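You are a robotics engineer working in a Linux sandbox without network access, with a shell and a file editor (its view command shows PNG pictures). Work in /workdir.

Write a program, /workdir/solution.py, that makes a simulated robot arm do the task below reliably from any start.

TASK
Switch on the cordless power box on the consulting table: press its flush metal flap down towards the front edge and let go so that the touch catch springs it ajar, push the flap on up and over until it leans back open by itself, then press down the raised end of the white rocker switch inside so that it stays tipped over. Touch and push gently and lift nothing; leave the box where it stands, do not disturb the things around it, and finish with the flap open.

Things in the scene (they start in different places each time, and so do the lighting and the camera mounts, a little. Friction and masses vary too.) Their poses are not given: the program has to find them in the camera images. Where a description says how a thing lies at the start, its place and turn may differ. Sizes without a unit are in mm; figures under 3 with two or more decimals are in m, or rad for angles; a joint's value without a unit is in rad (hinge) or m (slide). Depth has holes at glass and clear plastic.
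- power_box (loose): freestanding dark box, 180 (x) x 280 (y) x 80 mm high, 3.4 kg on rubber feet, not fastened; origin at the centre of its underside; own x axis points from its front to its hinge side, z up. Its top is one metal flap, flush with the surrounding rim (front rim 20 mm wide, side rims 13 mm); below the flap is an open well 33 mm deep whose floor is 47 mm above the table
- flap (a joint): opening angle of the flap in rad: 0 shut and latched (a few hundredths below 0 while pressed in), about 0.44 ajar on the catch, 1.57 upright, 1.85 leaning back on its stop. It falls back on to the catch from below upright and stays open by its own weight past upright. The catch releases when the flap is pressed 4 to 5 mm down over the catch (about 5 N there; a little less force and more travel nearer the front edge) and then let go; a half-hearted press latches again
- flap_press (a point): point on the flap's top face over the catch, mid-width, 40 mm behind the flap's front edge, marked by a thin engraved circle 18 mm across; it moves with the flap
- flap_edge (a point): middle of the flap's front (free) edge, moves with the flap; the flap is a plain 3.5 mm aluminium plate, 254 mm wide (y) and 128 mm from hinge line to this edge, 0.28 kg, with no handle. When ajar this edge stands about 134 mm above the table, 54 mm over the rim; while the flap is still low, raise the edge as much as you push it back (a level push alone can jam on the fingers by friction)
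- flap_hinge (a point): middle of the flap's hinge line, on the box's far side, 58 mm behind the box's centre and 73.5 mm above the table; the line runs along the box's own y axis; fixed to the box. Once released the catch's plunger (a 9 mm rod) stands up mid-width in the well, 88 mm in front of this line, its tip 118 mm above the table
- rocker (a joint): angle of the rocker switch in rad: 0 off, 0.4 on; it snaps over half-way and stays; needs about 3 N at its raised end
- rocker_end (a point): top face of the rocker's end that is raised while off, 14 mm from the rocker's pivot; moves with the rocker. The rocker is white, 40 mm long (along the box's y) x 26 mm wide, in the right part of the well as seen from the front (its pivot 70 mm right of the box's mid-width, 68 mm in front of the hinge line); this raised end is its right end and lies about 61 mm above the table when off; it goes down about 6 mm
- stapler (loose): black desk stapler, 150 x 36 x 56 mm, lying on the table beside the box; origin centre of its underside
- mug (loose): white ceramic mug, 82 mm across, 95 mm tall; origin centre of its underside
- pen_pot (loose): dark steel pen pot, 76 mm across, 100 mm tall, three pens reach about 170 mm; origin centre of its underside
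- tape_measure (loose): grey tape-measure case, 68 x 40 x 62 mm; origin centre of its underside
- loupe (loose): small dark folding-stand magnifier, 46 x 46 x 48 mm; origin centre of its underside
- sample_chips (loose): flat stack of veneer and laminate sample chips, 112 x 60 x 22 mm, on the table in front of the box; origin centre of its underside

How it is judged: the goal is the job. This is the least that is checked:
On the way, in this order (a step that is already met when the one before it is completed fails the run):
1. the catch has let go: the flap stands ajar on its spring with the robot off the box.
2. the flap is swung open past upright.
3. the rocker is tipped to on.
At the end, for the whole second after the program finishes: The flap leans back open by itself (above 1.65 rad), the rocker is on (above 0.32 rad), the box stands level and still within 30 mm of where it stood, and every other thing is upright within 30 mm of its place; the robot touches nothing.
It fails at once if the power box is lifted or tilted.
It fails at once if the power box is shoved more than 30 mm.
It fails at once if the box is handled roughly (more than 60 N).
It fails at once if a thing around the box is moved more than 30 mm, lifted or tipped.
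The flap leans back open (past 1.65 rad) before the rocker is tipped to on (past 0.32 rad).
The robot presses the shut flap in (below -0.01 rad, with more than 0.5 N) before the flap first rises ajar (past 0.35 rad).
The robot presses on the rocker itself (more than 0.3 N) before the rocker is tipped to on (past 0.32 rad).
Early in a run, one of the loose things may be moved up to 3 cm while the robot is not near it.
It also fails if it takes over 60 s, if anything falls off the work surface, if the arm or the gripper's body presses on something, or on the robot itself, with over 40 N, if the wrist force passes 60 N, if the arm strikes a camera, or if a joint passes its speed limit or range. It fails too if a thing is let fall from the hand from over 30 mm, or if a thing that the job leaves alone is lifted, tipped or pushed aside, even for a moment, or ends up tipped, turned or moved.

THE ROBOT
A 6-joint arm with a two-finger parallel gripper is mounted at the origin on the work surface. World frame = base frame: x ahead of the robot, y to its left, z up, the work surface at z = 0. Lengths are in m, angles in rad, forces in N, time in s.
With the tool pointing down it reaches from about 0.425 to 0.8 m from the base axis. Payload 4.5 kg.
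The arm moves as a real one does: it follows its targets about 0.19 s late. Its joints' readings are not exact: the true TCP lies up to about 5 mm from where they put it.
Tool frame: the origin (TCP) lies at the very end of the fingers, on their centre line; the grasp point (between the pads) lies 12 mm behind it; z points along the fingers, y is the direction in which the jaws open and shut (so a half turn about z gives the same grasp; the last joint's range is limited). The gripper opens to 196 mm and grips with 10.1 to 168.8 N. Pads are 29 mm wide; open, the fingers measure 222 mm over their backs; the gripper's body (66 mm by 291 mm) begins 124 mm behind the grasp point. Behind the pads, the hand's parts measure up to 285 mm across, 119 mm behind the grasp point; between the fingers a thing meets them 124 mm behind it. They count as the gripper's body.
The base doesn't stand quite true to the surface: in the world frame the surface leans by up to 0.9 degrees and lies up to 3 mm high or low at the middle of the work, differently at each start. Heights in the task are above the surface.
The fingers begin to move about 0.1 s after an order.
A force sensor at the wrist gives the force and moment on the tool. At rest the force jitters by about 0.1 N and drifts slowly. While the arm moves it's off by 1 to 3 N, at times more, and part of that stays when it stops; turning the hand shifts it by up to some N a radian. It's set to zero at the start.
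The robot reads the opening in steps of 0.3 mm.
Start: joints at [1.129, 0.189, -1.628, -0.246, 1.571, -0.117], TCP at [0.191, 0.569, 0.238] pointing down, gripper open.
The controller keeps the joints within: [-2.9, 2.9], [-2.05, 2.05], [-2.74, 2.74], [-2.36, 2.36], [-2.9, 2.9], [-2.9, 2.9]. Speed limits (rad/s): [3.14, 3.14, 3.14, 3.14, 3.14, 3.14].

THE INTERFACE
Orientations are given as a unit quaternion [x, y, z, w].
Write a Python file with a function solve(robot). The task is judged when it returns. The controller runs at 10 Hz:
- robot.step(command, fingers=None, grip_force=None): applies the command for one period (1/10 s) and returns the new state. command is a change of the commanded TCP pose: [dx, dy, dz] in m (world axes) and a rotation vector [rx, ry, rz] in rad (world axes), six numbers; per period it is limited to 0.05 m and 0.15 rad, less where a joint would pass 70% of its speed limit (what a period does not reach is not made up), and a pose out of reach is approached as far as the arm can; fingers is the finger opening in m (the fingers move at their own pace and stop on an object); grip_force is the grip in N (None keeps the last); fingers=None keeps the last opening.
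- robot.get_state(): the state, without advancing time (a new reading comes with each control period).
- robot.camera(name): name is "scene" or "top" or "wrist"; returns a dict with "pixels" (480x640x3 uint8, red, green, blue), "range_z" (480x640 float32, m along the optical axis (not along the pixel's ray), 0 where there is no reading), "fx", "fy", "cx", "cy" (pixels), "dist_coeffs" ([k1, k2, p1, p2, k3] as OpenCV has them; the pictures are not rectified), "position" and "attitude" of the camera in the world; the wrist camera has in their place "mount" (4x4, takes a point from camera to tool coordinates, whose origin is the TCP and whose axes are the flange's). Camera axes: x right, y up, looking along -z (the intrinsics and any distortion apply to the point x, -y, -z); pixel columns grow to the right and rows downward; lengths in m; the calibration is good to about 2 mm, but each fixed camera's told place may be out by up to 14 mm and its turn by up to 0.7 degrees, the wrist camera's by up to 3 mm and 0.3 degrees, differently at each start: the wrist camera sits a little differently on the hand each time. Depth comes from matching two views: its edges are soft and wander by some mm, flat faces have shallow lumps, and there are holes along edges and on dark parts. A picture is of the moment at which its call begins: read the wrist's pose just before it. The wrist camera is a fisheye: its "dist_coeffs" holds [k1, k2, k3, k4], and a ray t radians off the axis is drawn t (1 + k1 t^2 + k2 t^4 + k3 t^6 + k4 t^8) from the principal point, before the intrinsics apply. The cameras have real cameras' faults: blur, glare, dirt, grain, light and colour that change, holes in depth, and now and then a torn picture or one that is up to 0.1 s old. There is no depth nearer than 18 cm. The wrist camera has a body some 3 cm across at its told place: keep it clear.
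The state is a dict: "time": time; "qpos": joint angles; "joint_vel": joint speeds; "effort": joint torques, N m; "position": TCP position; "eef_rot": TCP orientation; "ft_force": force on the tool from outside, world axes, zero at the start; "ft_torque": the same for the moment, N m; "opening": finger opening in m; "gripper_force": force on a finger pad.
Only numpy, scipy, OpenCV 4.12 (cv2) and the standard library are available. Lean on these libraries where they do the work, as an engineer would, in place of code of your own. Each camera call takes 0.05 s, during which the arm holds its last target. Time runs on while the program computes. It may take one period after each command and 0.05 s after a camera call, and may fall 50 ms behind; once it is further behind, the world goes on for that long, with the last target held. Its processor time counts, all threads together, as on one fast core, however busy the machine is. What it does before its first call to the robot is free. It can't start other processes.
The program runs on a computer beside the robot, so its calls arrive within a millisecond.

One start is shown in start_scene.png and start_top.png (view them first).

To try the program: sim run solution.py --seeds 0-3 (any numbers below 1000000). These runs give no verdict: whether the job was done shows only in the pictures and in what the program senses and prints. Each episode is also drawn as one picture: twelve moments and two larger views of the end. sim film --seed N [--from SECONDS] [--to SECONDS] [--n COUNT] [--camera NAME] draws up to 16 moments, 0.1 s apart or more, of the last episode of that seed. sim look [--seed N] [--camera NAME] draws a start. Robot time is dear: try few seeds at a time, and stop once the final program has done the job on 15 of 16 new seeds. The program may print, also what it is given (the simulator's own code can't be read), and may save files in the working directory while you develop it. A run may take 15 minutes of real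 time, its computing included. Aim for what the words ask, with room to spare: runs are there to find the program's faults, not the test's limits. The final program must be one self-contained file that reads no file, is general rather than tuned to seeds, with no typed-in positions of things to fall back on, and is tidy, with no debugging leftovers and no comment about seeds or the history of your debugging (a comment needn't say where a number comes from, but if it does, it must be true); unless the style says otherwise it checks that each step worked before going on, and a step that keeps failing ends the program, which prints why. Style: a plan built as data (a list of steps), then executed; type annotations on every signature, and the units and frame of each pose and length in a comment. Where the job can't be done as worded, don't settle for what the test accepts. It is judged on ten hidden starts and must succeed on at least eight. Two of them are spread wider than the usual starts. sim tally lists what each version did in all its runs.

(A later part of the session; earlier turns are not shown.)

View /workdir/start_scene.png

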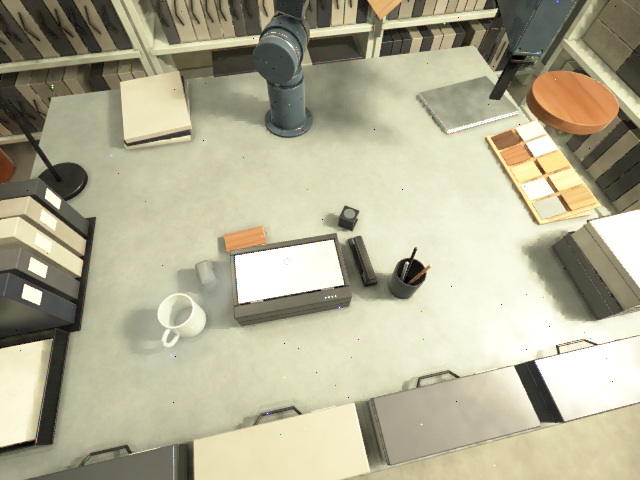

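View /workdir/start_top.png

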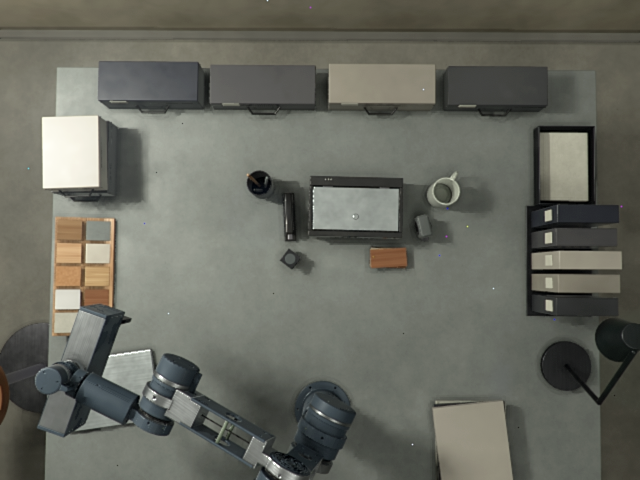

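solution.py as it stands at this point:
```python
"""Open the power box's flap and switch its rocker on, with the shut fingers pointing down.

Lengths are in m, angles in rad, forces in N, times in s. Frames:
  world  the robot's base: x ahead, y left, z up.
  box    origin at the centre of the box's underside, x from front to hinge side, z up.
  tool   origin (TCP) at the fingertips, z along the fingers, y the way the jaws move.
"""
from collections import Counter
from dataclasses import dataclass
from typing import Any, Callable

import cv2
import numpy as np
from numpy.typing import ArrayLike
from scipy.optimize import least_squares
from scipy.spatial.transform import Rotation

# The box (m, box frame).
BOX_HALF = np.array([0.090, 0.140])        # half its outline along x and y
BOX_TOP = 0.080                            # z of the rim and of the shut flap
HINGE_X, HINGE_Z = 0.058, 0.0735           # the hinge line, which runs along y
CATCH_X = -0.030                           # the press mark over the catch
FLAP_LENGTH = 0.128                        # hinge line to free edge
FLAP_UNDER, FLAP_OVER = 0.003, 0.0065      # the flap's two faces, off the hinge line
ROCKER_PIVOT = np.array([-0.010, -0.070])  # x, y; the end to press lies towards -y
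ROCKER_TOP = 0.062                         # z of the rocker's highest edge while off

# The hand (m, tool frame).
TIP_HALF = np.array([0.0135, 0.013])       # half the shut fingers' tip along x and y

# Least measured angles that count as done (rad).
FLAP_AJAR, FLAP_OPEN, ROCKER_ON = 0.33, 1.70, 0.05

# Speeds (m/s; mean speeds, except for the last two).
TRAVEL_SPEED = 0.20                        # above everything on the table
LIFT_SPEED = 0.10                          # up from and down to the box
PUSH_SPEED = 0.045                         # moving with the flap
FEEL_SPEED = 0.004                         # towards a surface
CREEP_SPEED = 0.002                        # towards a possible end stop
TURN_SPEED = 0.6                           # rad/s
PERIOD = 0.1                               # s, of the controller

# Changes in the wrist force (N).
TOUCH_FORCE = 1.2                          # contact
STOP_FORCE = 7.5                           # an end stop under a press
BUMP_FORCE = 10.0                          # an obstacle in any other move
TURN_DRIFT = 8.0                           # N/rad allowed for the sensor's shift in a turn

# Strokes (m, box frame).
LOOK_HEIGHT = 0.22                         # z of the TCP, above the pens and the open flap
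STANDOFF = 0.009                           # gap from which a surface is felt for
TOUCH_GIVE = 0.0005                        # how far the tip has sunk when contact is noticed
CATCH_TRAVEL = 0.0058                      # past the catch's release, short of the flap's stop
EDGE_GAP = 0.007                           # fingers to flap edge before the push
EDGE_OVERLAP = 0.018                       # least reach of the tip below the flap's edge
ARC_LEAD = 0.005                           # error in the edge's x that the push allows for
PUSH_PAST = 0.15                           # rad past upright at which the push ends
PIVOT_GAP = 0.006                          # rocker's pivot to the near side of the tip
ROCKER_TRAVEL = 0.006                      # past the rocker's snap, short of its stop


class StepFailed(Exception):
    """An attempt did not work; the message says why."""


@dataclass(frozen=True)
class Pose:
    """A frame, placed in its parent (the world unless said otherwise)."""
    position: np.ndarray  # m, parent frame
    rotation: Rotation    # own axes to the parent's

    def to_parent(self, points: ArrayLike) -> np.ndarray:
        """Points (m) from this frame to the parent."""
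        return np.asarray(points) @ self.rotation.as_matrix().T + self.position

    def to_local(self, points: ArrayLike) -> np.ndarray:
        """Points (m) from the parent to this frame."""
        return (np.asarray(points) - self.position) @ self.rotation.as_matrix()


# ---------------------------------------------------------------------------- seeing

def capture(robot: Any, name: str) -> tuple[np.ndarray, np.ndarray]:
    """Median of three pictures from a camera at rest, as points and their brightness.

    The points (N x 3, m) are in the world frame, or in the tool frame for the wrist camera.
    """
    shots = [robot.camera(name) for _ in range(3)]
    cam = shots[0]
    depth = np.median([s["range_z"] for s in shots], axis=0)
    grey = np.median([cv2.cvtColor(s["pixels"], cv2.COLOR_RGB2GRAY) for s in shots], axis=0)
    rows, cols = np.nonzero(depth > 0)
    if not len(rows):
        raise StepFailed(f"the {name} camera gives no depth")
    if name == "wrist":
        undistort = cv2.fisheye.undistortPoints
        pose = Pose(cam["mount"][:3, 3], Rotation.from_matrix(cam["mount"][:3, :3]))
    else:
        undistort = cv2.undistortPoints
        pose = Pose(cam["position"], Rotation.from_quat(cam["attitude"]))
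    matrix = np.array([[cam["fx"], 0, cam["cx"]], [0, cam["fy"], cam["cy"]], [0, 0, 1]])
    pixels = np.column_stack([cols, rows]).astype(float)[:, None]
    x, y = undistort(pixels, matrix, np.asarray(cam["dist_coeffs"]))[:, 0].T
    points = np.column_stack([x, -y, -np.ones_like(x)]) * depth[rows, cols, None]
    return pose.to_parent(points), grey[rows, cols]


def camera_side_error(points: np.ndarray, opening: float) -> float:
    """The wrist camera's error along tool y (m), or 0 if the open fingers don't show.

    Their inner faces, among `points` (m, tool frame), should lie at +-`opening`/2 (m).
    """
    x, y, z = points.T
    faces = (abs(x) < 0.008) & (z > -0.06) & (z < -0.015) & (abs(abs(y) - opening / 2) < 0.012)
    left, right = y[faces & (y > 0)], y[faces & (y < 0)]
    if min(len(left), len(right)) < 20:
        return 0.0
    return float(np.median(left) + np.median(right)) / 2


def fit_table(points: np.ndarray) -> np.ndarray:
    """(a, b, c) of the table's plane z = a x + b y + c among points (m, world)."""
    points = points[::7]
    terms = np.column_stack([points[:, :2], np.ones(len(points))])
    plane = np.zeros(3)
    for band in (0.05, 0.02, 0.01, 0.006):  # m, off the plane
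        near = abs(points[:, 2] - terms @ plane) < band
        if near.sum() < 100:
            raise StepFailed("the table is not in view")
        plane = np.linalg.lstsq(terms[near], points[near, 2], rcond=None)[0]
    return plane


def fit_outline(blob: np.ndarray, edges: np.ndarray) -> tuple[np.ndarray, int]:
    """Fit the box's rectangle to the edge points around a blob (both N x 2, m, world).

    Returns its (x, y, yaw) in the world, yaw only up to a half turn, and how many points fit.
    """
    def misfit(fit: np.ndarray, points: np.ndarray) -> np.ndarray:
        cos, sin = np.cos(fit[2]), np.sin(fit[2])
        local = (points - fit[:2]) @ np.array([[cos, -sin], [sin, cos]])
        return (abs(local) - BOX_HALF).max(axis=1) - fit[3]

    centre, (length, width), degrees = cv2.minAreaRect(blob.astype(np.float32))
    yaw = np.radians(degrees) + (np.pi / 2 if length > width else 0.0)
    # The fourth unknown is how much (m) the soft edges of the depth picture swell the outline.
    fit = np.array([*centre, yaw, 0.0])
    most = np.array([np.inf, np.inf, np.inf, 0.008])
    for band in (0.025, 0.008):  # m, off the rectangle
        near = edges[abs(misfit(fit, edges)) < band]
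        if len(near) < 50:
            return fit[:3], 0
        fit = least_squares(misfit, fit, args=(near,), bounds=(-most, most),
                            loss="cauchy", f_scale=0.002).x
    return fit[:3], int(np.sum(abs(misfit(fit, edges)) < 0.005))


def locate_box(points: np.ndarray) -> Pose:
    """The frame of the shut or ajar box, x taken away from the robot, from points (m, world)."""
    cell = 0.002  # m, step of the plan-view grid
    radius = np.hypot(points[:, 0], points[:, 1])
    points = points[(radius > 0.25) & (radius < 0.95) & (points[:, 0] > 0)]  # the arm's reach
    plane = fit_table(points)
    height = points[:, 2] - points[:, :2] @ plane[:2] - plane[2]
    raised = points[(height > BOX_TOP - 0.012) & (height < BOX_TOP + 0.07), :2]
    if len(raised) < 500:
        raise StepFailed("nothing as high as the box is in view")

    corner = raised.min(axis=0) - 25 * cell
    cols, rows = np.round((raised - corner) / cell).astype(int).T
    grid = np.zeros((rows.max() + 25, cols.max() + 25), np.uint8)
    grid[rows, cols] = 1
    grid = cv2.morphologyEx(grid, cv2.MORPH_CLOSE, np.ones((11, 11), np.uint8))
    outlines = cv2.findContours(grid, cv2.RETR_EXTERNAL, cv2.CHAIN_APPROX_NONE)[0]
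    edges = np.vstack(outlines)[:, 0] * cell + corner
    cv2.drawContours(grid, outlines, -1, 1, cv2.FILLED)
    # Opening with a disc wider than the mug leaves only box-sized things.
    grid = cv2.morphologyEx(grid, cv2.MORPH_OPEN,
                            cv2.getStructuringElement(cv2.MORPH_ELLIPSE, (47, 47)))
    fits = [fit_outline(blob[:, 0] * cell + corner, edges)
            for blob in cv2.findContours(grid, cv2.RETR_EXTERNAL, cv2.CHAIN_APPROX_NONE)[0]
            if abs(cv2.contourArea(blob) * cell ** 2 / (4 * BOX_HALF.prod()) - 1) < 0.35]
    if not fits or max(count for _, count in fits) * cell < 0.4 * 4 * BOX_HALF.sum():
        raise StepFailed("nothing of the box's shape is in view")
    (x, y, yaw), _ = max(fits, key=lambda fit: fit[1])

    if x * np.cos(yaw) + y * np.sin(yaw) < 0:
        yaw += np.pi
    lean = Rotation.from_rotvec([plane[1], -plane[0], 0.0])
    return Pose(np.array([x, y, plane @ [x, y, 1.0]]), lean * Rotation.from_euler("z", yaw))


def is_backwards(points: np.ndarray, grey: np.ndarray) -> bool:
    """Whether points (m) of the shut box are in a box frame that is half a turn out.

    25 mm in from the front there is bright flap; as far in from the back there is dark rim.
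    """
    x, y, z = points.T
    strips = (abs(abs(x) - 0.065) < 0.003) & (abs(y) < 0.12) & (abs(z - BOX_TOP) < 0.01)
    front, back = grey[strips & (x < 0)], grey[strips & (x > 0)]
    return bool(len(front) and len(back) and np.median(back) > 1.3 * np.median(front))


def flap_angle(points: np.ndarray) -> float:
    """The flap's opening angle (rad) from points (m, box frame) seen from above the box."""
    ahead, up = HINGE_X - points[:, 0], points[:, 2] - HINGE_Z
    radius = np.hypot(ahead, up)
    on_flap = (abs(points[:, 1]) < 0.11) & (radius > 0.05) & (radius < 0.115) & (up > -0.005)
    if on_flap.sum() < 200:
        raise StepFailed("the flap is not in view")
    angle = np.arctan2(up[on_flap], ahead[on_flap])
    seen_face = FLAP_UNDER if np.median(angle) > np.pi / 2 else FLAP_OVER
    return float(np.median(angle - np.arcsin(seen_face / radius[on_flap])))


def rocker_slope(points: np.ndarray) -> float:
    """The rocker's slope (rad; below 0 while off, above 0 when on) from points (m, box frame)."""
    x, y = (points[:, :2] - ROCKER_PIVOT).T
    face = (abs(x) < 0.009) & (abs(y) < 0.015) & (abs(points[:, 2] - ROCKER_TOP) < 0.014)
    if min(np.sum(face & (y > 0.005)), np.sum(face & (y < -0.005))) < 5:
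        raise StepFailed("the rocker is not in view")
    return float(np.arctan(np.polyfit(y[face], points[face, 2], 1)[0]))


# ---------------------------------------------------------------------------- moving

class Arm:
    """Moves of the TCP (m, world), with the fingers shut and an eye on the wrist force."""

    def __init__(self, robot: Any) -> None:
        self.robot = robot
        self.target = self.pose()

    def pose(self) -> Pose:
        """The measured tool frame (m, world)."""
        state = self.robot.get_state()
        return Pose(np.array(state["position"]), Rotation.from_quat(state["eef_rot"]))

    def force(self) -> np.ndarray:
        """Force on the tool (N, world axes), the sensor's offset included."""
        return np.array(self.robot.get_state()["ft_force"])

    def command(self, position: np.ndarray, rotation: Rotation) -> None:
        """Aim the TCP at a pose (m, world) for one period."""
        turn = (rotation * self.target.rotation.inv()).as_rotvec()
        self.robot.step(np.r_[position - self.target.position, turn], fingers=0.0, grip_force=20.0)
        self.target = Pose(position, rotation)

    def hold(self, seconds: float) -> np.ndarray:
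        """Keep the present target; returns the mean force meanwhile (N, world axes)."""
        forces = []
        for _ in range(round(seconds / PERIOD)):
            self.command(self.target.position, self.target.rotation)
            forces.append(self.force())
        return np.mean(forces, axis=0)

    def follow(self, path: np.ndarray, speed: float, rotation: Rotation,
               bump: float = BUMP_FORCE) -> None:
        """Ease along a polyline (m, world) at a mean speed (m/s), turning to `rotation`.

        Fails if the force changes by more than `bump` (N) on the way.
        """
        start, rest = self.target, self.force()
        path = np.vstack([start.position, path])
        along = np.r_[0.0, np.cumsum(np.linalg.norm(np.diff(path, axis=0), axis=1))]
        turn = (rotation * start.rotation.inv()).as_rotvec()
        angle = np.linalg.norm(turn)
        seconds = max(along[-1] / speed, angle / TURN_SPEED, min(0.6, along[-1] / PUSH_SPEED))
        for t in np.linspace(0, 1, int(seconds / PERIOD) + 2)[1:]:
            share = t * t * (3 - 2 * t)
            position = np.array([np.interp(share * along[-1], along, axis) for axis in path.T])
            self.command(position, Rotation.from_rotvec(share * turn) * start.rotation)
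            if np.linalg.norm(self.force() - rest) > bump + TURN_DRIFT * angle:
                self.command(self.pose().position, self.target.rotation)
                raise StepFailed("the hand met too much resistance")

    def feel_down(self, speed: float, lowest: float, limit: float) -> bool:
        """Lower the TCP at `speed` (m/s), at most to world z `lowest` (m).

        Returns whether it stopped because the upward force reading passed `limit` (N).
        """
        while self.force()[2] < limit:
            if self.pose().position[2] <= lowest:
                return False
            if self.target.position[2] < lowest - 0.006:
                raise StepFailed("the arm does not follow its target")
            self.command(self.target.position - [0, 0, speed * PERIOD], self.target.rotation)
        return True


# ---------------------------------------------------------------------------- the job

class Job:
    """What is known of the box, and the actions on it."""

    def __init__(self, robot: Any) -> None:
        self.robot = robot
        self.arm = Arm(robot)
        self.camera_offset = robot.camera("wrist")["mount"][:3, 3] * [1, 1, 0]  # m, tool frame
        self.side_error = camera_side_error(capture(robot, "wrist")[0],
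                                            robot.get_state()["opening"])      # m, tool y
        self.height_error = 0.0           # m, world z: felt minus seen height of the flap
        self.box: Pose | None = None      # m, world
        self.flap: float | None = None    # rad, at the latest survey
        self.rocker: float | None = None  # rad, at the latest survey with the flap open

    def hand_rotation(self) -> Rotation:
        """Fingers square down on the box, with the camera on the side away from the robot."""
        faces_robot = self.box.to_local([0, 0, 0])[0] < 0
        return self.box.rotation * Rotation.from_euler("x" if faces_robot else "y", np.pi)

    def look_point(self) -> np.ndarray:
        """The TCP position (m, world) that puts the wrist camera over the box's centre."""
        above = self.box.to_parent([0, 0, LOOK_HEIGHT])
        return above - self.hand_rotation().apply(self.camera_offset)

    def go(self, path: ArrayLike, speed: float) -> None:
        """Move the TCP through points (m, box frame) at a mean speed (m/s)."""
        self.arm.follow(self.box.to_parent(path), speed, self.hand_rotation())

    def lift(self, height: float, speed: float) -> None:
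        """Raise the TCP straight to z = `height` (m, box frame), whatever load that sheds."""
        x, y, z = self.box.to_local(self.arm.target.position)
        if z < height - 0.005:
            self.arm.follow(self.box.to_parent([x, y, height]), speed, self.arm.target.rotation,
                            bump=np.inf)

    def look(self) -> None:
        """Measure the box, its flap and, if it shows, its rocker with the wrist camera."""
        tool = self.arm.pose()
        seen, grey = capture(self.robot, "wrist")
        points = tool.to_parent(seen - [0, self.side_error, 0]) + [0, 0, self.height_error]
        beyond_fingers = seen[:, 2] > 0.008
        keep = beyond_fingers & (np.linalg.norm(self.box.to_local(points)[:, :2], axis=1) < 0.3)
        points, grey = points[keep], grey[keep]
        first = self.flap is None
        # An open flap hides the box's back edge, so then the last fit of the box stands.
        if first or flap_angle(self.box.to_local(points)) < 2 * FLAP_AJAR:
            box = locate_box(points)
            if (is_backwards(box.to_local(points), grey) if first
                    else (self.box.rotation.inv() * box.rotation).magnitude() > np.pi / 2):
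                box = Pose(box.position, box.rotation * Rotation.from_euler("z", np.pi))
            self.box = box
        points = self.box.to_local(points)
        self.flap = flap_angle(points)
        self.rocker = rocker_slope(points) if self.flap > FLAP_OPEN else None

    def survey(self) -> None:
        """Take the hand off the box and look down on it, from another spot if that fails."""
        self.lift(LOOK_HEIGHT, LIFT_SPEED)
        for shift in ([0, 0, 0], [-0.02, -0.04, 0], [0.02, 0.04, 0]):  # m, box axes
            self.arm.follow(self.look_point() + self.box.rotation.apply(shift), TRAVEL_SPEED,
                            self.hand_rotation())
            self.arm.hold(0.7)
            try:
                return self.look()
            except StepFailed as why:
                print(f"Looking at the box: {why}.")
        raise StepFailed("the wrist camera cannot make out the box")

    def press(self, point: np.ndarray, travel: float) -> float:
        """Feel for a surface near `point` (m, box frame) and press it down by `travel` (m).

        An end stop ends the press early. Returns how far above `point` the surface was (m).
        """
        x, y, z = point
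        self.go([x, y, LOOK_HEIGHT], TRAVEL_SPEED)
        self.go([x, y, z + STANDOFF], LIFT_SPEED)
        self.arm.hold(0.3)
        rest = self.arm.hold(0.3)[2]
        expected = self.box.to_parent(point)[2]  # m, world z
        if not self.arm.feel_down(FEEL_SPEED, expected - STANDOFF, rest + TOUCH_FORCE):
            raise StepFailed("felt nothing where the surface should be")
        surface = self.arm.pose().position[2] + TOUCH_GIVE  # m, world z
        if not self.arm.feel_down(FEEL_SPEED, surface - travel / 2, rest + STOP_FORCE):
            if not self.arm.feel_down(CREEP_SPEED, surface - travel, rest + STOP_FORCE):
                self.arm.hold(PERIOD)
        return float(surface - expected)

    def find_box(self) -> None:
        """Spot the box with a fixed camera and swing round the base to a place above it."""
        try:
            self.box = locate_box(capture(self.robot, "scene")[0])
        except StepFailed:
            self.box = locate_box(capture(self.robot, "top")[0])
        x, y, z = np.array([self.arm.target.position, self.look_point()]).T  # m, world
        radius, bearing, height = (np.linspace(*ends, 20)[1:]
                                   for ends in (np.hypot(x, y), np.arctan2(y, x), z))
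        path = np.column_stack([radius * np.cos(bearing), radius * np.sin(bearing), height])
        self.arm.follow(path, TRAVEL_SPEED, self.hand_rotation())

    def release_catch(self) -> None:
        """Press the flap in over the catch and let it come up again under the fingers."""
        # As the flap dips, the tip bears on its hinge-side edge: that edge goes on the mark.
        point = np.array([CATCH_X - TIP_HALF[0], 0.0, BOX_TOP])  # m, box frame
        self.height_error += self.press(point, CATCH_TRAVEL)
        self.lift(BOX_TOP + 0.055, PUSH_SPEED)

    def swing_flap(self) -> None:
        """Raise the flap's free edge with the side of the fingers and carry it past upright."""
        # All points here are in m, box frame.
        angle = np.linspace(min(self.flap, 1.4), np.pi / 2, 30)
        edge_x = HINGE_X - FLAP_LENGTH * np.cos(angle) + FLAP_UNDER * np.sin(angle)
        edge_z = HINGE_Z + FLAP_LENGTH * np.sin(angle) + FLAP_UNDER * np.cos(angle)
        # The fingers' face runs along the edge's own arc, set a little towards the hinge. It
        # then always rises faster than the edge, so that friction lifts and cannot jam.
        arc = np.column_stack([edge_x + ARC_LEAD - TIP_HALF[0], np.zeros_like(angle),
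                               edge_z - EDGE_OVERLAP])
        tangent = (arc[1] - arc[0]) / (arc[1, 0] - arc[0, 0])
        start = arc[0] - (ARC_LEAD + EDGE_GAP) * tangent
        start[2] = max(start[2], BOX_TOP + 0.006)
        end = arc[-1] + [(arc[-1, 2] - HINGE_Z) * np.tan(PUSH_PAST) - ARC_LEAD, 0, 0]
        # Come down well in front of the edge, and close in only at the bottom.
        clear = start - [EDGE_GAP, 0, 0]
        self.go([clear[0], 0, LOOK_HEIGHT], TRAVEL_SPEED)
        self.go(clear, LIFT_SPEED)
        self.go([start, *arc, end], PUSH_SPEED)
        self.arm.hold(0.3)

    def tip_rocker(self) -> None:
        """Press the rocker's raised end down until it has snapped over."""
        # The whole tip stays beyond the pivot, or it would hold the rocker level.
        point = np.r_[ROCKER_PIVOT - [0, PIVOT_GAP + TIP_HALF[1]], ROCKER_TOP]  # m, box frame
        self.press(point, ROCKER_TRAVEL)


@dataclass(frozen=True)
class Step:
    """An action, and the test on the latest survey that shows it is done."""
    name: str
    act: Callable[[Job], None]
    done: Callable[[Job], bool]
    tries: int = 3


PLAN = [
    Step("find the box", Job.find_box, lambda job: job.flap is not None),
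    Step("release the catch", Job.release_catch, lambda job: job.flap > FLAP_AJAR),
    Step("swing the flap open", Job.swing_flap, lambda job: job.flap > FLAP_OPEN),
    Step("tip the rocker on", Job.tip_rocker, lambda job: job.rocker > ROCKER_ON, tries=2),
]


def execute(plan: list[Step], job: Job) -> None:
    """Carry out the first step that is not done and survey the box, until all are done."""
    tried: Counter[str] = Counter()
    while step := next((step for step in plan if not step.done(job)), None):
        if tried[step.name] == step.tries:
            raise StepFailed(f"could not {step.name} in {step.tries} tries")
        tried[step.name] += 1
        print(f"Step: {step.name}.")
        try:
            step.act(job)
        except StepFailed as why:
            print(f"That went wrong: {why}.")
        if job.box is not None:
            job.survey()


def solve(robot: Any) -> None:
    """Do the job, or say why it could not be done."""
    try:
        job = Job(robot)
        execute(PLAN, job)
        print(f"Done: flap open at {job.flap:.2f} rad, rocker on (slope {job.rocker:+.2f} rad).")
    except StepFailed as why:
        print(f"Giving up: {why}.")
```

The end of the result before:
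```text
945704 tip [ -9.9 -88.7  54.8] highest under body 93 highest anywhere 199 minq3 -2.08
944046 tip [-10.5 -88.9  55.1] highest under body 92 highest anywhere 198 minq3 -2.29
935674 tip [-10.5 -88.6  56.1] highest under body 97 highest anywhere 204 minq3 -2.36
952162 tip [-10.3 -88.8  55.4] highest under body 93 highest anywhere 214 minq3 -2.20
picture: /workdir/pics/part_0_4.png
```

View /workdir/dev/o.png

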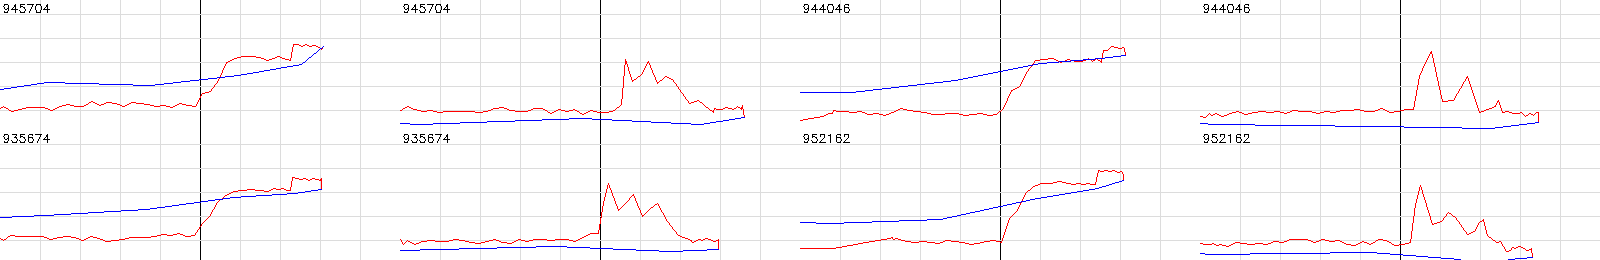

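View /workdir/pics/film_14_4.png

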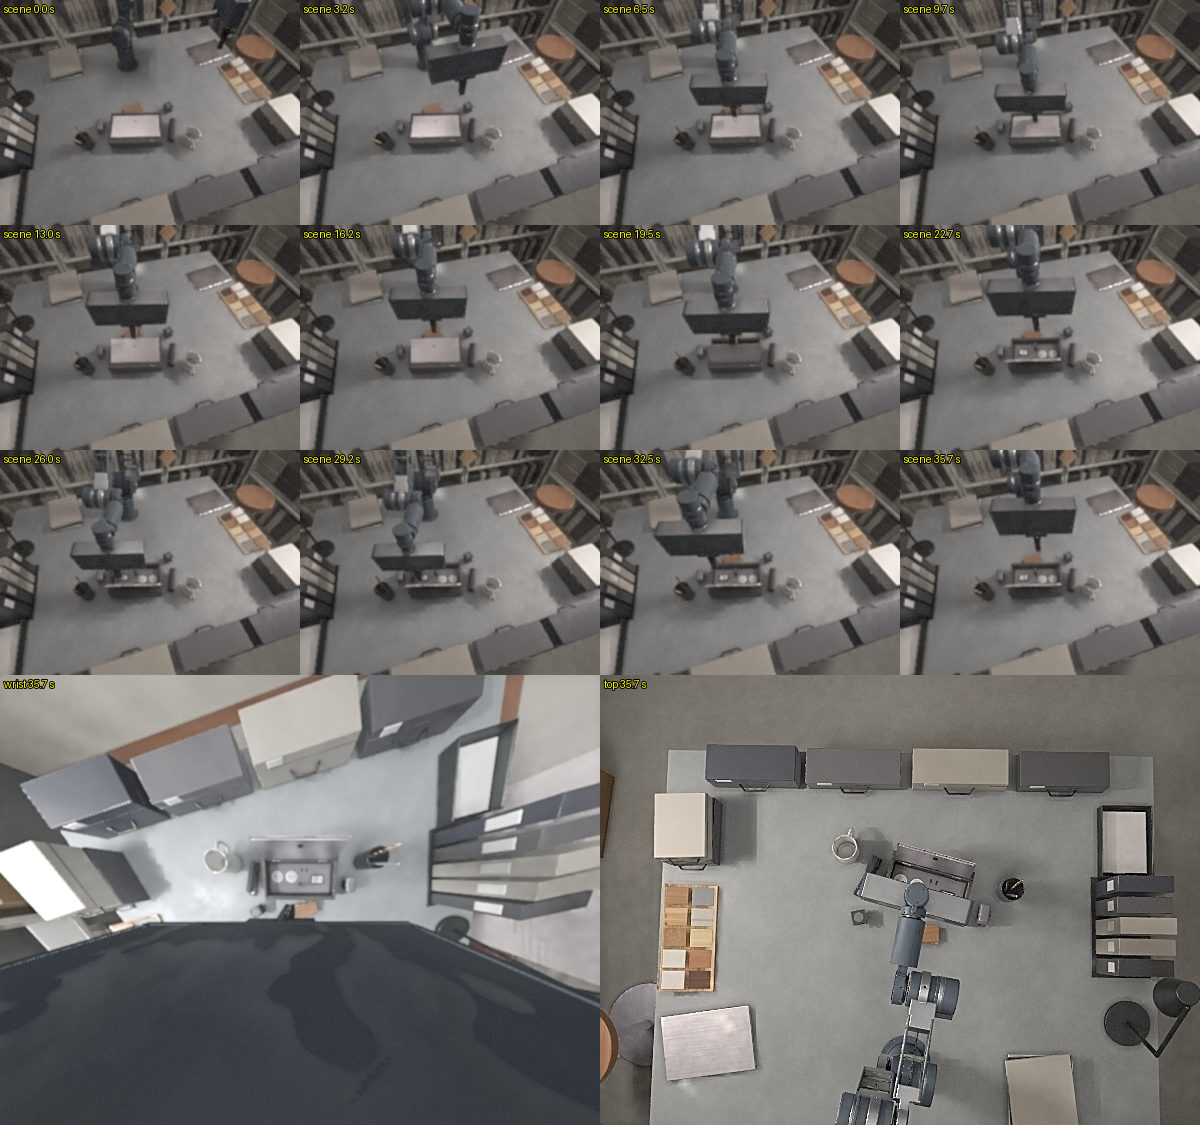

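```bash
cd /workdir; cat > dev/drift.py <<'E'
import sys;sys.path.insert(0,'.')
import pickle,numpy as np
np.set_printoptions(precision=1,suppress=True,linewidth=220)
for t in sys.argv[1:]:
    log,pics,sv=pickle.load(open(f'dev/r_{t}.pkl','rb'))
    slow=np.array([abs(c[2]+.0004)<1e-7 or abs(c[2]+.0002)<1e-7 for _,c in log]);f=np.array([s['ft_force'][2] for s,_ in log])
    for i in np.nonzero(slow[1:]&~slow[:-1])[0]+1:
        j=i
        while slow[j]: j+=1
        if j-i>5: print(t,f[i:j]-f[i-3:i].mean())
E
python3 dev/drift.py 945704 944046 935674 952162
```

```text
945704 [ 0.  -0.1  0.1 -0.3 -0.1  0.1  0.   0.  -0.2  0.1  0.3  0.1  0.1  0.6  0.2  0.4  0.4  0.1  0.4  0.4  0.3  0.1  0.2  0.   0.4  0.2  0.1  1.2  1.3  2.3  3.8  4.1  4.3  4.3  4.2  3.9  4.1  4.3  4.2  4.1  4.   5.3  5.3
  5.2  5.3  5.1  5.2  5.2]
945704 [ 0.2  0.4  0.1 -0.   0.1 -0.1 -0.   0.   0.   0.  -0.1 -0.   0.2  0.3  0.1  0.  -0.   0.2  0.2 -0.2  0.1 -0.   0.1 -0.2  0.1 -0.1 -0.1  0.   0.6  4.3  2.5  3.1  4.1  2.3  2.9  2.7  0.7  0.9  0.5 -0.1  0.3  0.2  0.2
  0.1  0.3  0.2  0.2  0.4]
944046 [ 0.2  0.2  0.2  0.1  0.2 -0.1 -0.  -0.2  0.1  0.4  0.3  0.2  0.1 -0.1 -0.1  0.  -0.  -0.1 -0.  -0.  -0.2 -0.1  0.4  2.   2.3  3.5  4.4  4.5  4.6  4.2  4.5  4.3  4.3  4.4  4.6  4.3  4.6  4.3  5.2  5.3  5.6  5.5  5.5]
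944046 [ 0.   0.2 -0.1  0.2  0.3  0.1  0.2  0.3  0.2  0.3  0.1  0.4  0.3  0.3  0.1  0.3  0.3  0.4  0.4  0.5  0.3  0.3  0.5  0.2  0.4  0.5  0.5  3.3  4.4  5.3  1.1  1.2  2.2  3.2  0.2  0.5  0.7  1.2  0.3  0.3  0.3  0.2  0.1
  0.2 -0.1  0.1 -0. ]
935674 [ 0.  -0.1 -0.3  0.  -0.   0.   0.   0.  -0.2 -0.1 -0.  -0.  -0.3 -0.  -0.2 -0.4 -0.4 -0.2 -0.1 -0.1 -0.1 -0.   0.2  0.1  0.2 -0.   0.1  1.1  1.7  2.8  3.4  3.8  3.8  3.9  3.8  3.7  4.   3.9  4.   3.8  3.9  5.   4.8
  4.7  4.8  4.7  4.8  4.8]
935674 [-0.3 -0.  -0.3 -0.1  0.  -0.1 -0.1  0.1  0.  -0.2 -0.3 -0.1  0.1 -0.2 -0.3  0.  -0.1  0.1  0.  -0.   0.1  0.1 -0.1  0.2  0.6  0.5  3.1  4.7  2.5  3.1  3.8  2.   2.6  3.   1.6  0.4 -0.  -0.  -0.1 -0.1  0.   0.   0.2
  0.1 -0.1]
952162 [-0.  -0.1 -0.2 -0.3 -0.3 -0.3 -0.4 -0.2 -0.3 -0.3 -0.5 -0.4 -0.2 -0.1 -0.3  1.6  2.3  3.7  4.4  4.6  4.6  4.8  4.6  4.5  4.6  4.5  4.6  4.5  4.5  5.6  5.6  5.7  5.6  5.6  5.5]
952162 [-0.1 -0.  -0.2  0.1  0.1  0.   0.1 -0.   0.3  0.2  0.4  0.4  0.4  0.2  0.4  0.3  0.3 -0.1 -0.1  0.2 -0.1  0.4  0.3 -0.1  0.   0.2  3.3  4.9  1.7  1.9  2.7  2.3  0.8  1.   1.8  2.1  0.7  0.2  0.2 -0.6 -0.5 -0.3 -0.4
 -0.2 -0.3 -0.5]
```

```bash
cd /workdir; sed -i 's/^TOUCH_FORCE = 1.2 /TOUCH_FORCE = 1.6 /; s/^STOP_FORCE = 7.5 /STOP_FORCE = 9.0 /; s/^TOUCH_GIVE = 0.0005/TOUCH_GIVE = 0.0006/; s/expected - STANDOFF, rest/expected - 2 * STANDOFF, rest/' solution.py
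sed 's/^HOOK=None/def HOOK(j,n):\n    if n==1: j.box=m.Pose(j.box.to_parent([-.025,.01,0]),j.box.rotation)/' dev/wrap.py > dev/wrap_fault.py
sim run dev/wrap_fault.py --seeds 5
cat > dev/off2.py <<'E'
import sys;sys.path.insert(0,'.')
import pickle
from solution import *
class F:
    def __init__(s,c): s.c=iter(c)
    def camera(s,n): return next(s.c)[2]
rng=np.random.default_rng(0)
for t in '945704 944046 935674 952162'.split():
    log,pics,sv=pickle.load(open(f'dev/r_{t}.pkl','rb'))
    B=Pose(sv[0]['p'],Rotation.from_quat(sv[0]['q']));n=sv[0]['npic'];s=pics[n-1][1]
    P,g=capture(F(pics[n-3:n]),'wrist');P=B.to_local(Pose(s['position'],Rotation.from_quat(s['eef_rot'])).to_parent(P))
    print(t,'backwards as is',is_backwards(P,g),'turned',is_backwards(P*[-1,-1,1],g))
    S,_=capture(F(pics[4:7]),'scene');b=locate_box(S);errs=[]
    for k in range(15):   # re-seat the box and its neighbours elsewhere in the cloud
        r,a,yaw=rng.uniform(.45,.75),rng.uniform(-.55,.55),rng.uniform(-1,1)
        c=np.array([r*np.cos(a),r*np.sin(a),b.position[2]]);N=Pose(c,Rotation.from_euler('z',a+yaw)*Rotation.from_euler('z',-b.rotation.as_euler('xyz')[2])*b.rotation)
        L=b.to_local(S);own=np.hypot(*L[:,:2].T)<.35;Q=N.to_parent(L[own]);rest=S[~own];rest=rest[np.hypot(*(rest-c)[:,:2].T)>.2]
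        try: o=locate_box(np.vstack([Q,rest]));errs.append(np.linalg.norm(o.position[:2]-c[:2])*1e3)
        except StepFailed as e: errs.append(-1)
    print(np.round(errs,1))
E
python3 dev/off2.py
```

```text
seed 5: ran (44.31 s, 0.11 s of it while the program computed)
  peaks (forces smoothed over 0.04 s; joint_speed as a share of its limit): {'wrist_N': 26.83, 'joint_speed': 0.18}
  printed:
    Step: find the box.
    front/back grey 193.0 89.0
    Step: release the catch.
    Step: release the catch.
    Step: swing the flap open.
    Step: tip the rocker on.
    Done: flap open at 1.84 rad, rocker on (slope +0.20 rad).
    survey t=4.2 [5.736e+02 9.380e+01 5.000e-01] yaw -0.423 flap 0.027 he 0.0 se 1.6 peakF 0.0 
    survey t=12.4 [573.6  93.3   3.9] yaw -0.423 flap 0.010 he 3.5 se 1.6 peakF 27.5 
    survey t=23.4 [574.   92.9   4. ] yaw -0.425 flap 0.436 he 3.5 se 1.6 peakF 8.3 
    survey t=32.3 [574.   92.9   4. ] yaw -0.425 flap 1.836 he 3.5 se 1.6 peakF 2.4 rocker -0.247
    survey t=43.0 [574.   92.9   4. ] yaw -0.425 flap 1.836 he 3.5 se 1.6 peakF 5.7 rocker 0.202
    tag 939871
seed 5 drawn, picture: /workdir/pics/film_15_5.png
1 run
945704 backwards as is False turned True
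[1.4 0.2 0.5 0.8 1.4 0.3 0.9 0.2 0.2 0.3 0.7 1.  0.5 0.8 1. ]
944046 backwards as is False turned True
[1.5 0.5 1.6 0.7 0.5 0.5 0.9 0.6 0.5 1.2 0.5 0.5 0.2 0.7 1.8]
935674 backwards as is False turned True
[1.  1.5 0.6 1.2 0.2 1.4 0.5 0.5 1.5 0.2 0.9 1.1 1.5 0.4 1.2]
952162 backwards as is False turned True
[0.8 0.8 0.  0.1 0.6 0.5 0.7 0.7 0.3 0.8 0.8 0.7 0.7 0.5 0.8]
```

```bash
cd /workdir; python3 - <<'E'
s=open('solution.py').read()
def rep(a,b):
    global s
    assert s.count(a)==1,a
    s=s.replace(a,b)
rep('''# Least measured angles that count as done (rad).
FLAP_AJAR, FLAP_OPEN, ROCKER_ON = 0.33, 1.70, 0.05

# Speeds (m/s; mean speeds, except for the last two).
''','''# Measured angles (rad).
FLAP_AJAR, FLAP_OPEN = 0.33, 1.70          # the least that count as ajar and as open
FLAP_RAISED = 0.66                         # above this the box's outline is not fitted again
ROCKER_ON = 0.05                           # the least slope of the rocker that counts as on

# Speeds (m/s unless marked).
''')
rep("< 2 * FLAP_AJAR:","< FLAP_RAISED:")
rep('''    points = points[(radius > 0.25) & (radius < 0.95) & (points[:, 0] > 0)]  # the arm's reach
''','''    points = points[(radius > 0.25) & (radius < 0.95) & (points[:, 0] > 0)]  # m: the work area
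''')
rep('''                return self.look()
''','''                self.look()
                return
''')
rep('''        if not self.arm.feel_down(FEEL_SPEED, surface - travel / 2, rest + STOP_FORCE):
            if not self.arm.feel_down(CREEP_SPEED, surface - travel, rest + STOP_FORCE):
                self.arm.hold(PERIOD)
''','''        stopped = (self.arm.feel_down(FEEL_SPEED, surface - travel / 2, rest + STOP_FORCE)
                   or self.arm.feel_down(CREEP_SPEED, surface - travel, rest + STOP_FORCE))
        if not stopped:
            self.arm.hold(PERIOD)
''')
rep('''        self.press(point, ROCKER_TRAVEL)
''','''        self.press(point, ROCKER_TRAVEL)

    def box_found(self) -> bool:
        """Whether the wrist camera has measured the box."""
        return self.flap is not None

    def catch_released(self) -> bool:
        """Whether the flap stands at least ajar, with the hand off it."""
        return self.flap > FLAP_AJAR

    def flap_open(self) -> bool:
        """Whether the flap leans back by itself."""
        return self.flap > FLAP_OPEN

    def rocker_on(self) -> bool:
        """Whether the rocker stays tipped over."""
        return self.rocker is not None and self.rocker > ROCKER_ON
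''')
rep("lambda job: job.flap is not None","Job.box_found")
rep("lambda job: job.flap > FLAP_AJAR","Job.catch_released")
rep("lambda job: job.flap > FLAP_OPEN","Job.flap_open")
rep("lambda job: job.rocker > ROCKER_ON","Job.rocker_on")
rep('''    x, y, z = points.T
    faces =''','''    x, y, z = points.T
    faces =''')
open('solution.py','w').write(s)
E
awk 'length>100' solution.py; sim run solution.py --seeds 1000-1007
```

```text
seed 1000: ran (36.92 s, 0.07 s of it while the program computed)
  peaks (forces smoothed over 0.04 s; joint_speed as a share of its limit): {'wrist_N': 7.03, 'joint_speed': 0.19}
  printed:
    Step: find the box.
    Step: release the catch.
    Step: swing the flap open.
    Step: tip the rocker on.
    Done: flap open at 1.86 rad, rocker on (slope +0.22 rad).
seed 1001: ran (36.61 s, 0.06 s of it while the program computed)
  peaks (forces smoothed over 0.04 s; joint_speed as a share of its limit): {'wrist_N': 6.67, 'joint_speed': 0.22}
  printed:
    Step: find the box.
    Step: release the catch.
    Step: swing the flap open.
    Step: tip the rocker on.
    Done: flap open at 1.85 rad, rocker on (slope +0.21 rad).
seed 1002: ran (37.9 s, 0.05 s of it while the program computed)
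  peaks (forces smoothed over 0.04 s; joint_speed as a share of its limit): {'wrist_N': 8.0, 'joint_speed': 0.22}
  printed:
    Step: find the box.
    Step: release the catch.
    Step: swing the flap open.
    Step: tip the rocker on.
    Done: flap open at 1.84 rad, rocker on (slope +0.17 rad).
seed 1003: ran (36.35 s)
  peaks (forces smoothed over 0.04 s; joint_speed as a share of its limit): {'wrist_N': 7.44, 'joint_speed': 0.23}
  printed:
    Step: find the box.
    Step: release the catch.
    Step: swing the flap open.
    Step: tip the rocker on.
    Done: flap open at 1.86 rad, rocker on (slope +0.19 rad).
seed 1004: ran (37.53 s, 0.08 s of it while the program computed)
  peaks (forces smoothed over 0.04 s; joint_speed as a share of its limit): {'wrist_N': 7.36, 'joint_speed': 0.25}
  printed:
    Step: find the box.
    Step: release the catch.
    Step: swing the flap open.
    Step: tip the rocker on.
    Done: flap open at 1.86 rad, rocker on (slope +0.19 rad).
seed 1005: ran (35.72 s, 0.07 s of it while the program computed)
  peaks (forces smoothed over 0.04 s; joint_speed as a share of its limit): {'wrist_N': 8.15, 'joint_speed': 0.21}
  printed:
    Step: find the box.
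    Step: release the catch.
    Step: swing the flap open.
    Step: tip the rocker on.
    Done: flap open at 1.85 rad, rocker on (slope +0.18 rad).
seed 1006: ran (34.72 s, 0.07 s of it while the program computed)
  peaks (forces smoothed over 0.04 s; joint_speed as a share of its limit): {'wrist_N': 7.41, 'joint_speed': 0.19}
  printed:
    Step: find the box.
    Step: release the catch.
    Step: swing the flap open.
    Step: tip the rocker on.
    Done: flap open at 1.85 rad, rocker on (slope +0.21 rad).
seed 1007: ran (35.21 s, 0.06 s of it while the program computed)
  peaks (forces smoothed over 0.04 s; joint_speed as a share of its limit): {'wrist_N': 7.8, 'joint_speed': 0.28}
  printed:
    Step: find the box.
    Step: release the catch.
    Step: swing the flap open.
    Step: tip the rocker on.
    Done: flap open at 1.86 rad, rocker on (slope +0.21 rad).
seed 1000 drawn, picture: /workdir/pics/film_23_1000.png
seed 1001 drawn, picture: /workdir/pics/film_23_1001.png
seed 1002 drawn, picture: /workdir/pics/film_23_1002.png
seed 1003 drawn, picture: /workdir/pics/film_23_1003.png
seed 1004 drawn, picture: /workdir/pics/film_23_1004.png
seed 1005 drawn, picture: /workdir/pics/film_23_1005.png
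seed 1006 drawn, picture: /workdir/pics/film_23_1006.png
seed 1007 drawn, picture: /workdir/pics/film_23_1007.png
8 run
```

```bash
cd /workdir; sim run solution.py --seeds 1008-1015 | grep -v drawn
python3 - <<'E'
import cv2,glob,numpy as np
for k in range(2):
    T=[]
    for s in range(1000+8*k,1008+8*k):
        im=cv2.imread(glob.glob(f'pics/film_*_{s}.png')[0])
        a=cv2.resize(im[60:190,50:250],None,fx=1.7,fy=1.7); b=cv2.resize(im[510:640,950:1150],None,fx=1.7,fy=1.7); c=cv2.resize(im[815:925,215:385],(340,221))
        t=np.hstack([a,b,c]);cv2.putText(t,str(s),(3,16),0,.6,(0,255,255),2);T.append(t)
    cv2.imwrite(f'dev/sheet{k}.png',np.vstack([np.hstack(T[i:i+2]) for i in range(0,8,2)]))
E
```

View /workdir/dev/sheet0.png

View /workdir/dev/sheet1.png

```text
seed 1008: ran (36.03 s, 0.08 s of it while the program computed)
  peaks (forces smoothed over 0.04 s; joint_speed as a share of its limit): {'wrist_N': 7.58, 'joint_speed': 0.21}
  printed:
    Step: find the box.
    Step: release the catch.
    Step: swing the flap open.
    Step: tip the rocker on.
    Done: flap open at 1.86 rad, rocker on (slope +0.21 rad).
seed 1009: ran (35.78 s, 0.12 s of it while the program computed)
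  peaks (forces smoothed over 0.04 s; joint_speed as a share of its limit): {'wrist_N': 7.48, 'joint_speed': 0.22}
  printed:
    Step: find the box.
    Step: release the catch.
    Step: swing the flap open.
    Step: tip the rocker on.
    Done: flap open at 1.85 rad, rocker on (slope +0.19 rad).
seed 1010: ran (35.71 s, 0.06 s of it while the program computed)
  peaks (forces smoothed over 0.04 s; joint_speed as a share of its limit): {'wrist_N': 7.48, 'joint_speed': 0.22}
  printed:
    Step: find the box.
    Step: release the catch.
    Step: swing the flap open.
    Step: tip the rocker on.
    Done: flap open at 1.86 rad, rocker on (slope +0.25 rad).
seed 1011: ran (36.93 s, 0.07 s of it while the program computed)
  peaks (forces smoothed over 0.04 s; joint_speed as a share of its limit): {'wrist_N': 7.52, 'joint_speed': 0.19}
  printed:
    Step: find the box.
    Step: release the catch.
    Step: swing the flap open.
    Step: tip the rocker on.
    Done: flap open at 1.85 rad, rocker on (slope +0.17 rad).
seed 1012: ran (35.62 s, 0.07 s of it while the program computed)
  peaks (forces smoothed over 0.04 s; joint_speed as a share of its limit): {'wrist_N': 7.82, 'joint_speed': 0.22}
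  printed:
    Step: find the box.
    Step: release the catch.
    Step: swing the flap open.
    Step: tip the rocker on.
    Done: flap open at 1.84 rad, rocker on (slope +0.18 rad).
seed 1013: ran (37.03 s, 0.08 s of it while the program computed)
  peaks (forces smoothed over 0.04 s; joint_speed as a share of its limit): {'wrist_N': 7.24, 'joint_speed': 0.22}
  printed:
    Step: find the box.
    Step: release the catch.
    Step: swing the flap open.
    Step: tip the rocker on.
    Done: flap open at 1.84 rad, rocker on (slope +0.22 rad).
seed 1014: ran (36.33 s, 0.08 s of it while the program computed)
  peaks (forces smoothed over 0.04 s; joint_speed as a share of its limit): {'wrist_N': 7.24, 'joint_speed': 0.22}
  printed:
    Step: find the box.
    Step: release the catch.
    Step: swing the flap open.
    Step: tip the rocker on.
    Done: flap open at 1.85 rad, rocker on (slope +0.24 rad).
seed 1015: ran (35.61 s, 0.06 s of it while the program computed)
  peaks (forces smoothed over 0.04 s; joint_speed as a share of its limit): {'wrist_N': 7.63, 'joint_speed': 0.25}
  printed:
    Step: find the box.
    Step: release the catch.
    Step: swing the flap open.
    Step: tip the rocker on.
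    Done: flap open at 1.86 rad, rocker on (slope +0.16 rad).
8 run
```

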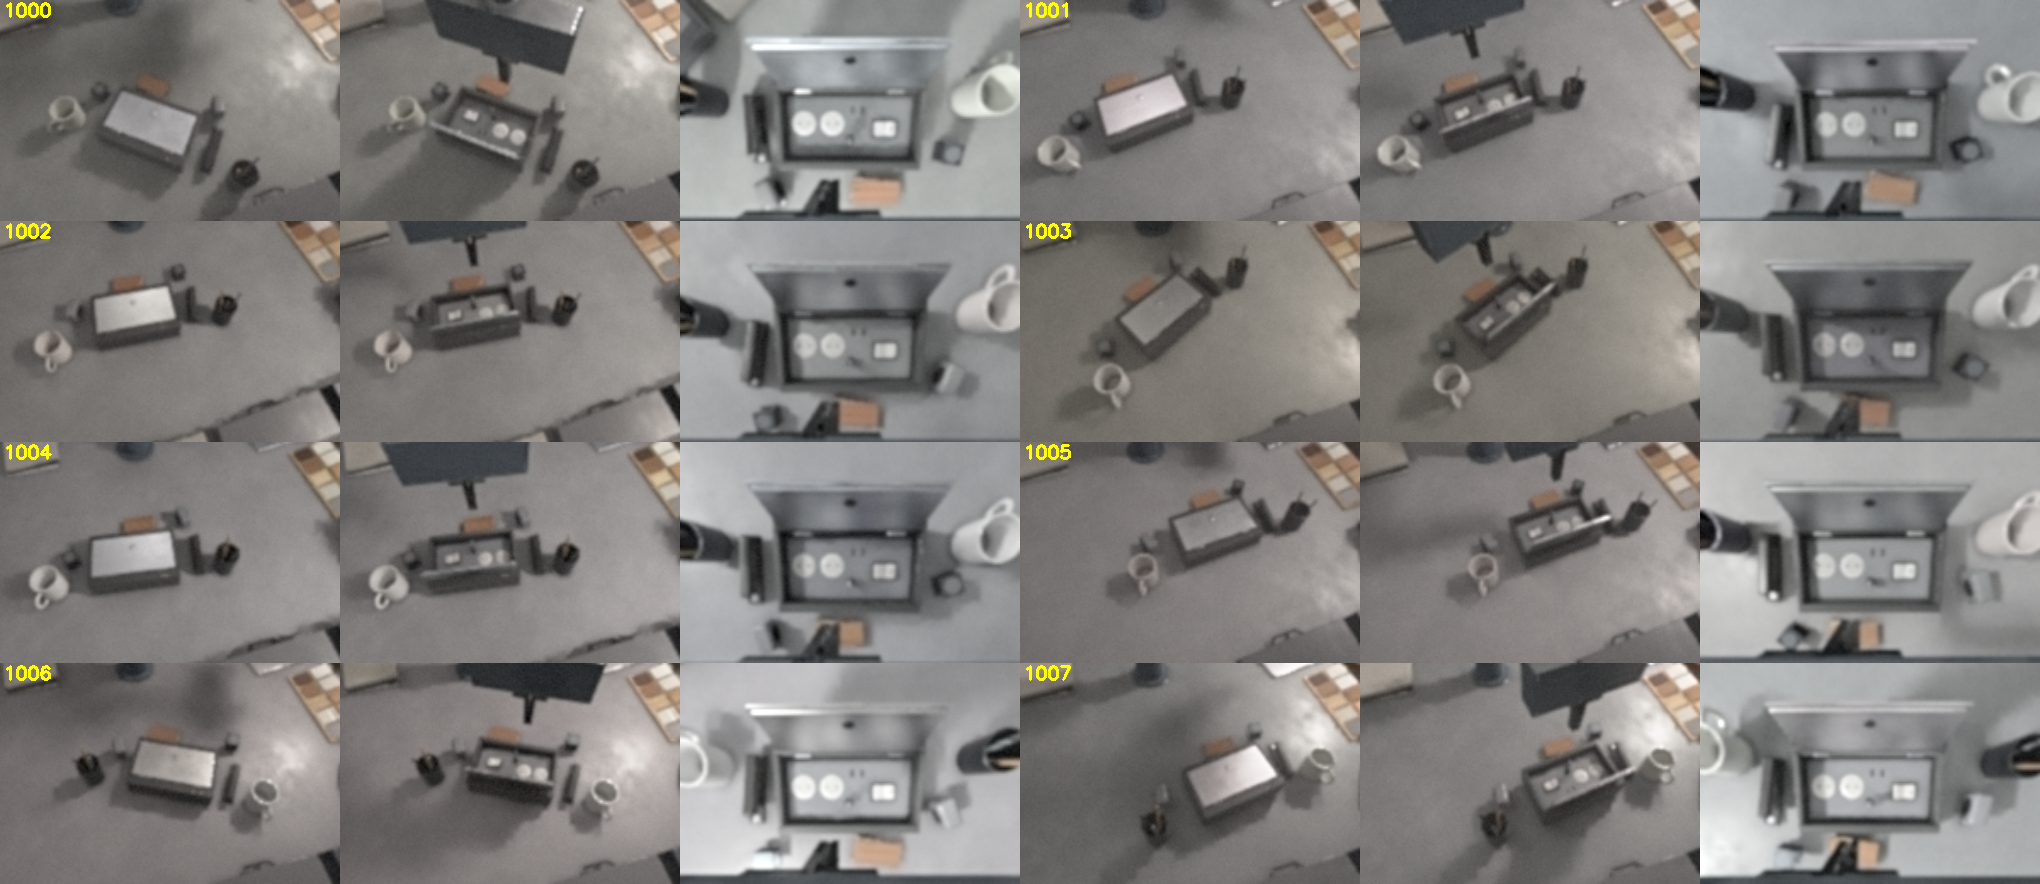

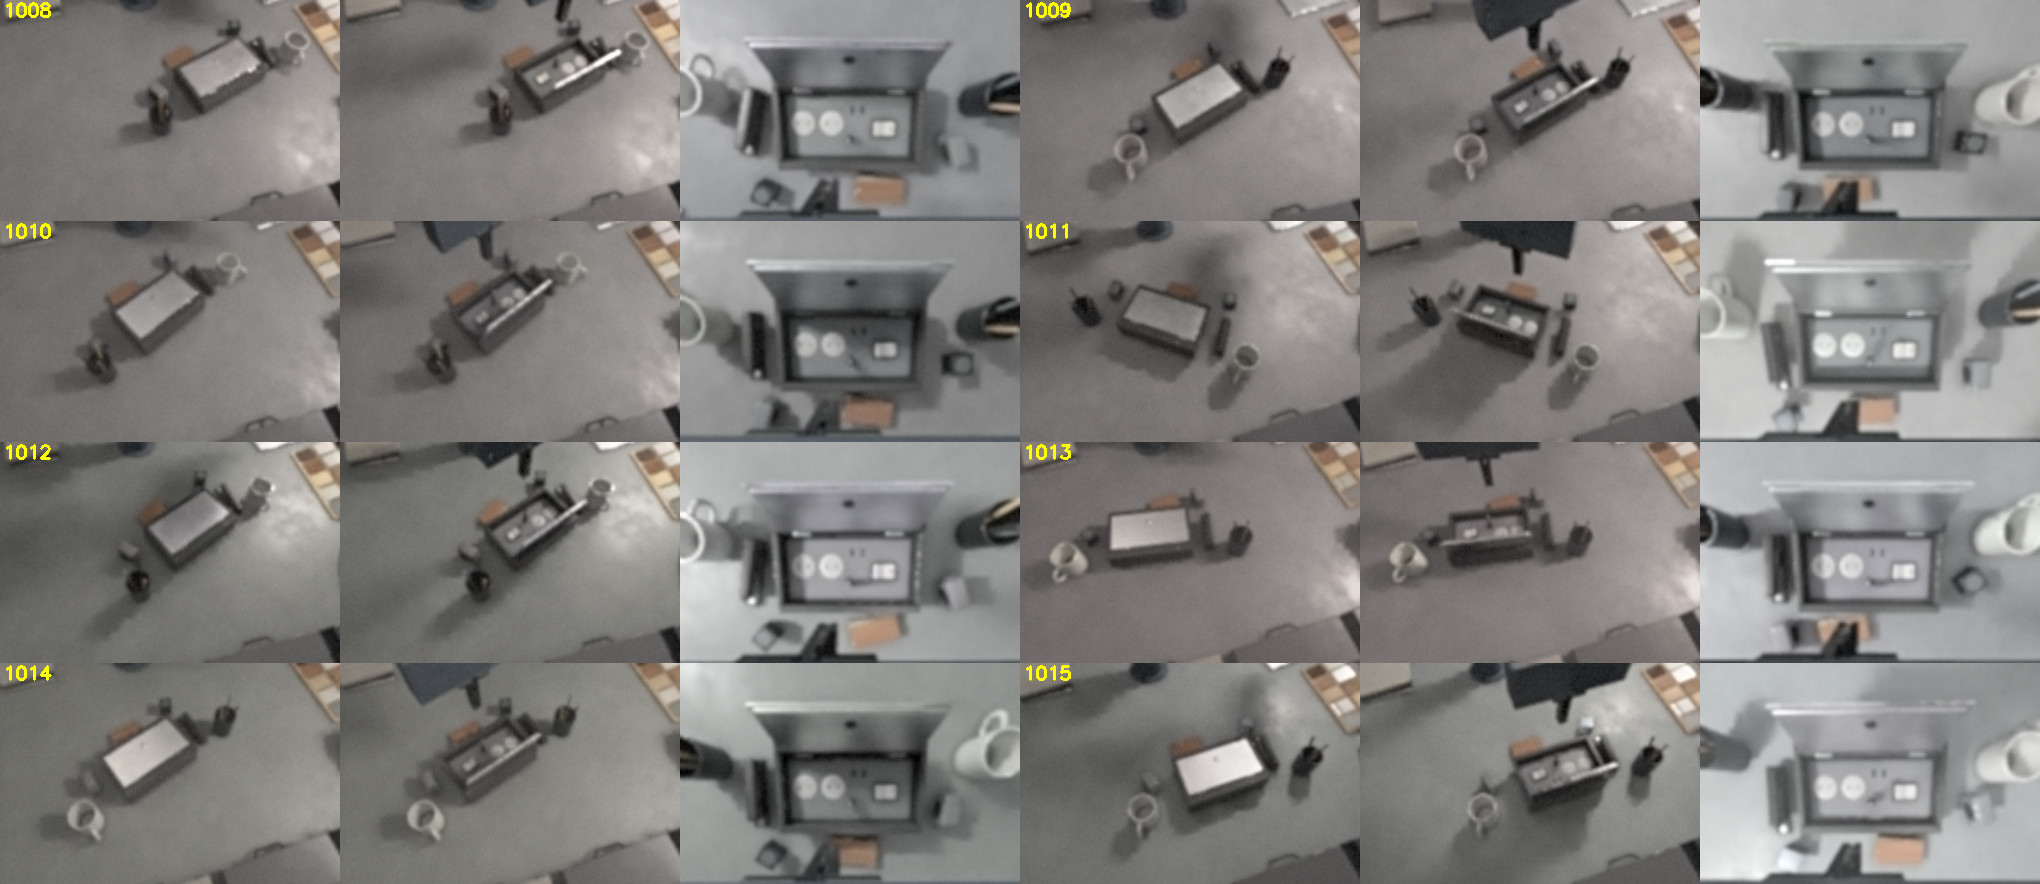

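```bash
cd /workdir; sim tally; rm -rf dev/*.pkl __pycache__; grep -nE "open\(|seed|pickle" solution.py
```

```text
version 1, dev/probe0.py: 6 runs, on seeds 0-5; peak wrist force 0 N, highest fall 0 mm, largest shift of a thing to be left alone 0 mm
version 2, dev/probe1.py: 2 runs, on seeds 0-1; peak wrist force 39 N, highest fall 0 mm, largest shift of a thing to be left alone 0 mm
version 3, dev/wrap.py: 2 runs, on seeds 0-1; peak wrist force 14 N, highest fall 0 mm, largest shift of a thing to be left alone 0 mm
version 4, dev/wrap.py: 4 runs, on seeds 1-4; peak wrist force 8 N, highest fall 0 mm, largest shift of a thing to be left alone 0 mm
version 5, dev/wrap_fault.py: 1 runs, on seeds 5; peak wrist force 27 N, highest fall 0 mm, largest shift of a thing to be left alone 0 mm
version 6, solution.py as it stands: 16 runs, on seeds 1000-1015; peak wrist force 8 N, highest fall 0 mm, largest shift of a thing to be left alone 0 mm
438:    def flap_open(self) -> bool:
```

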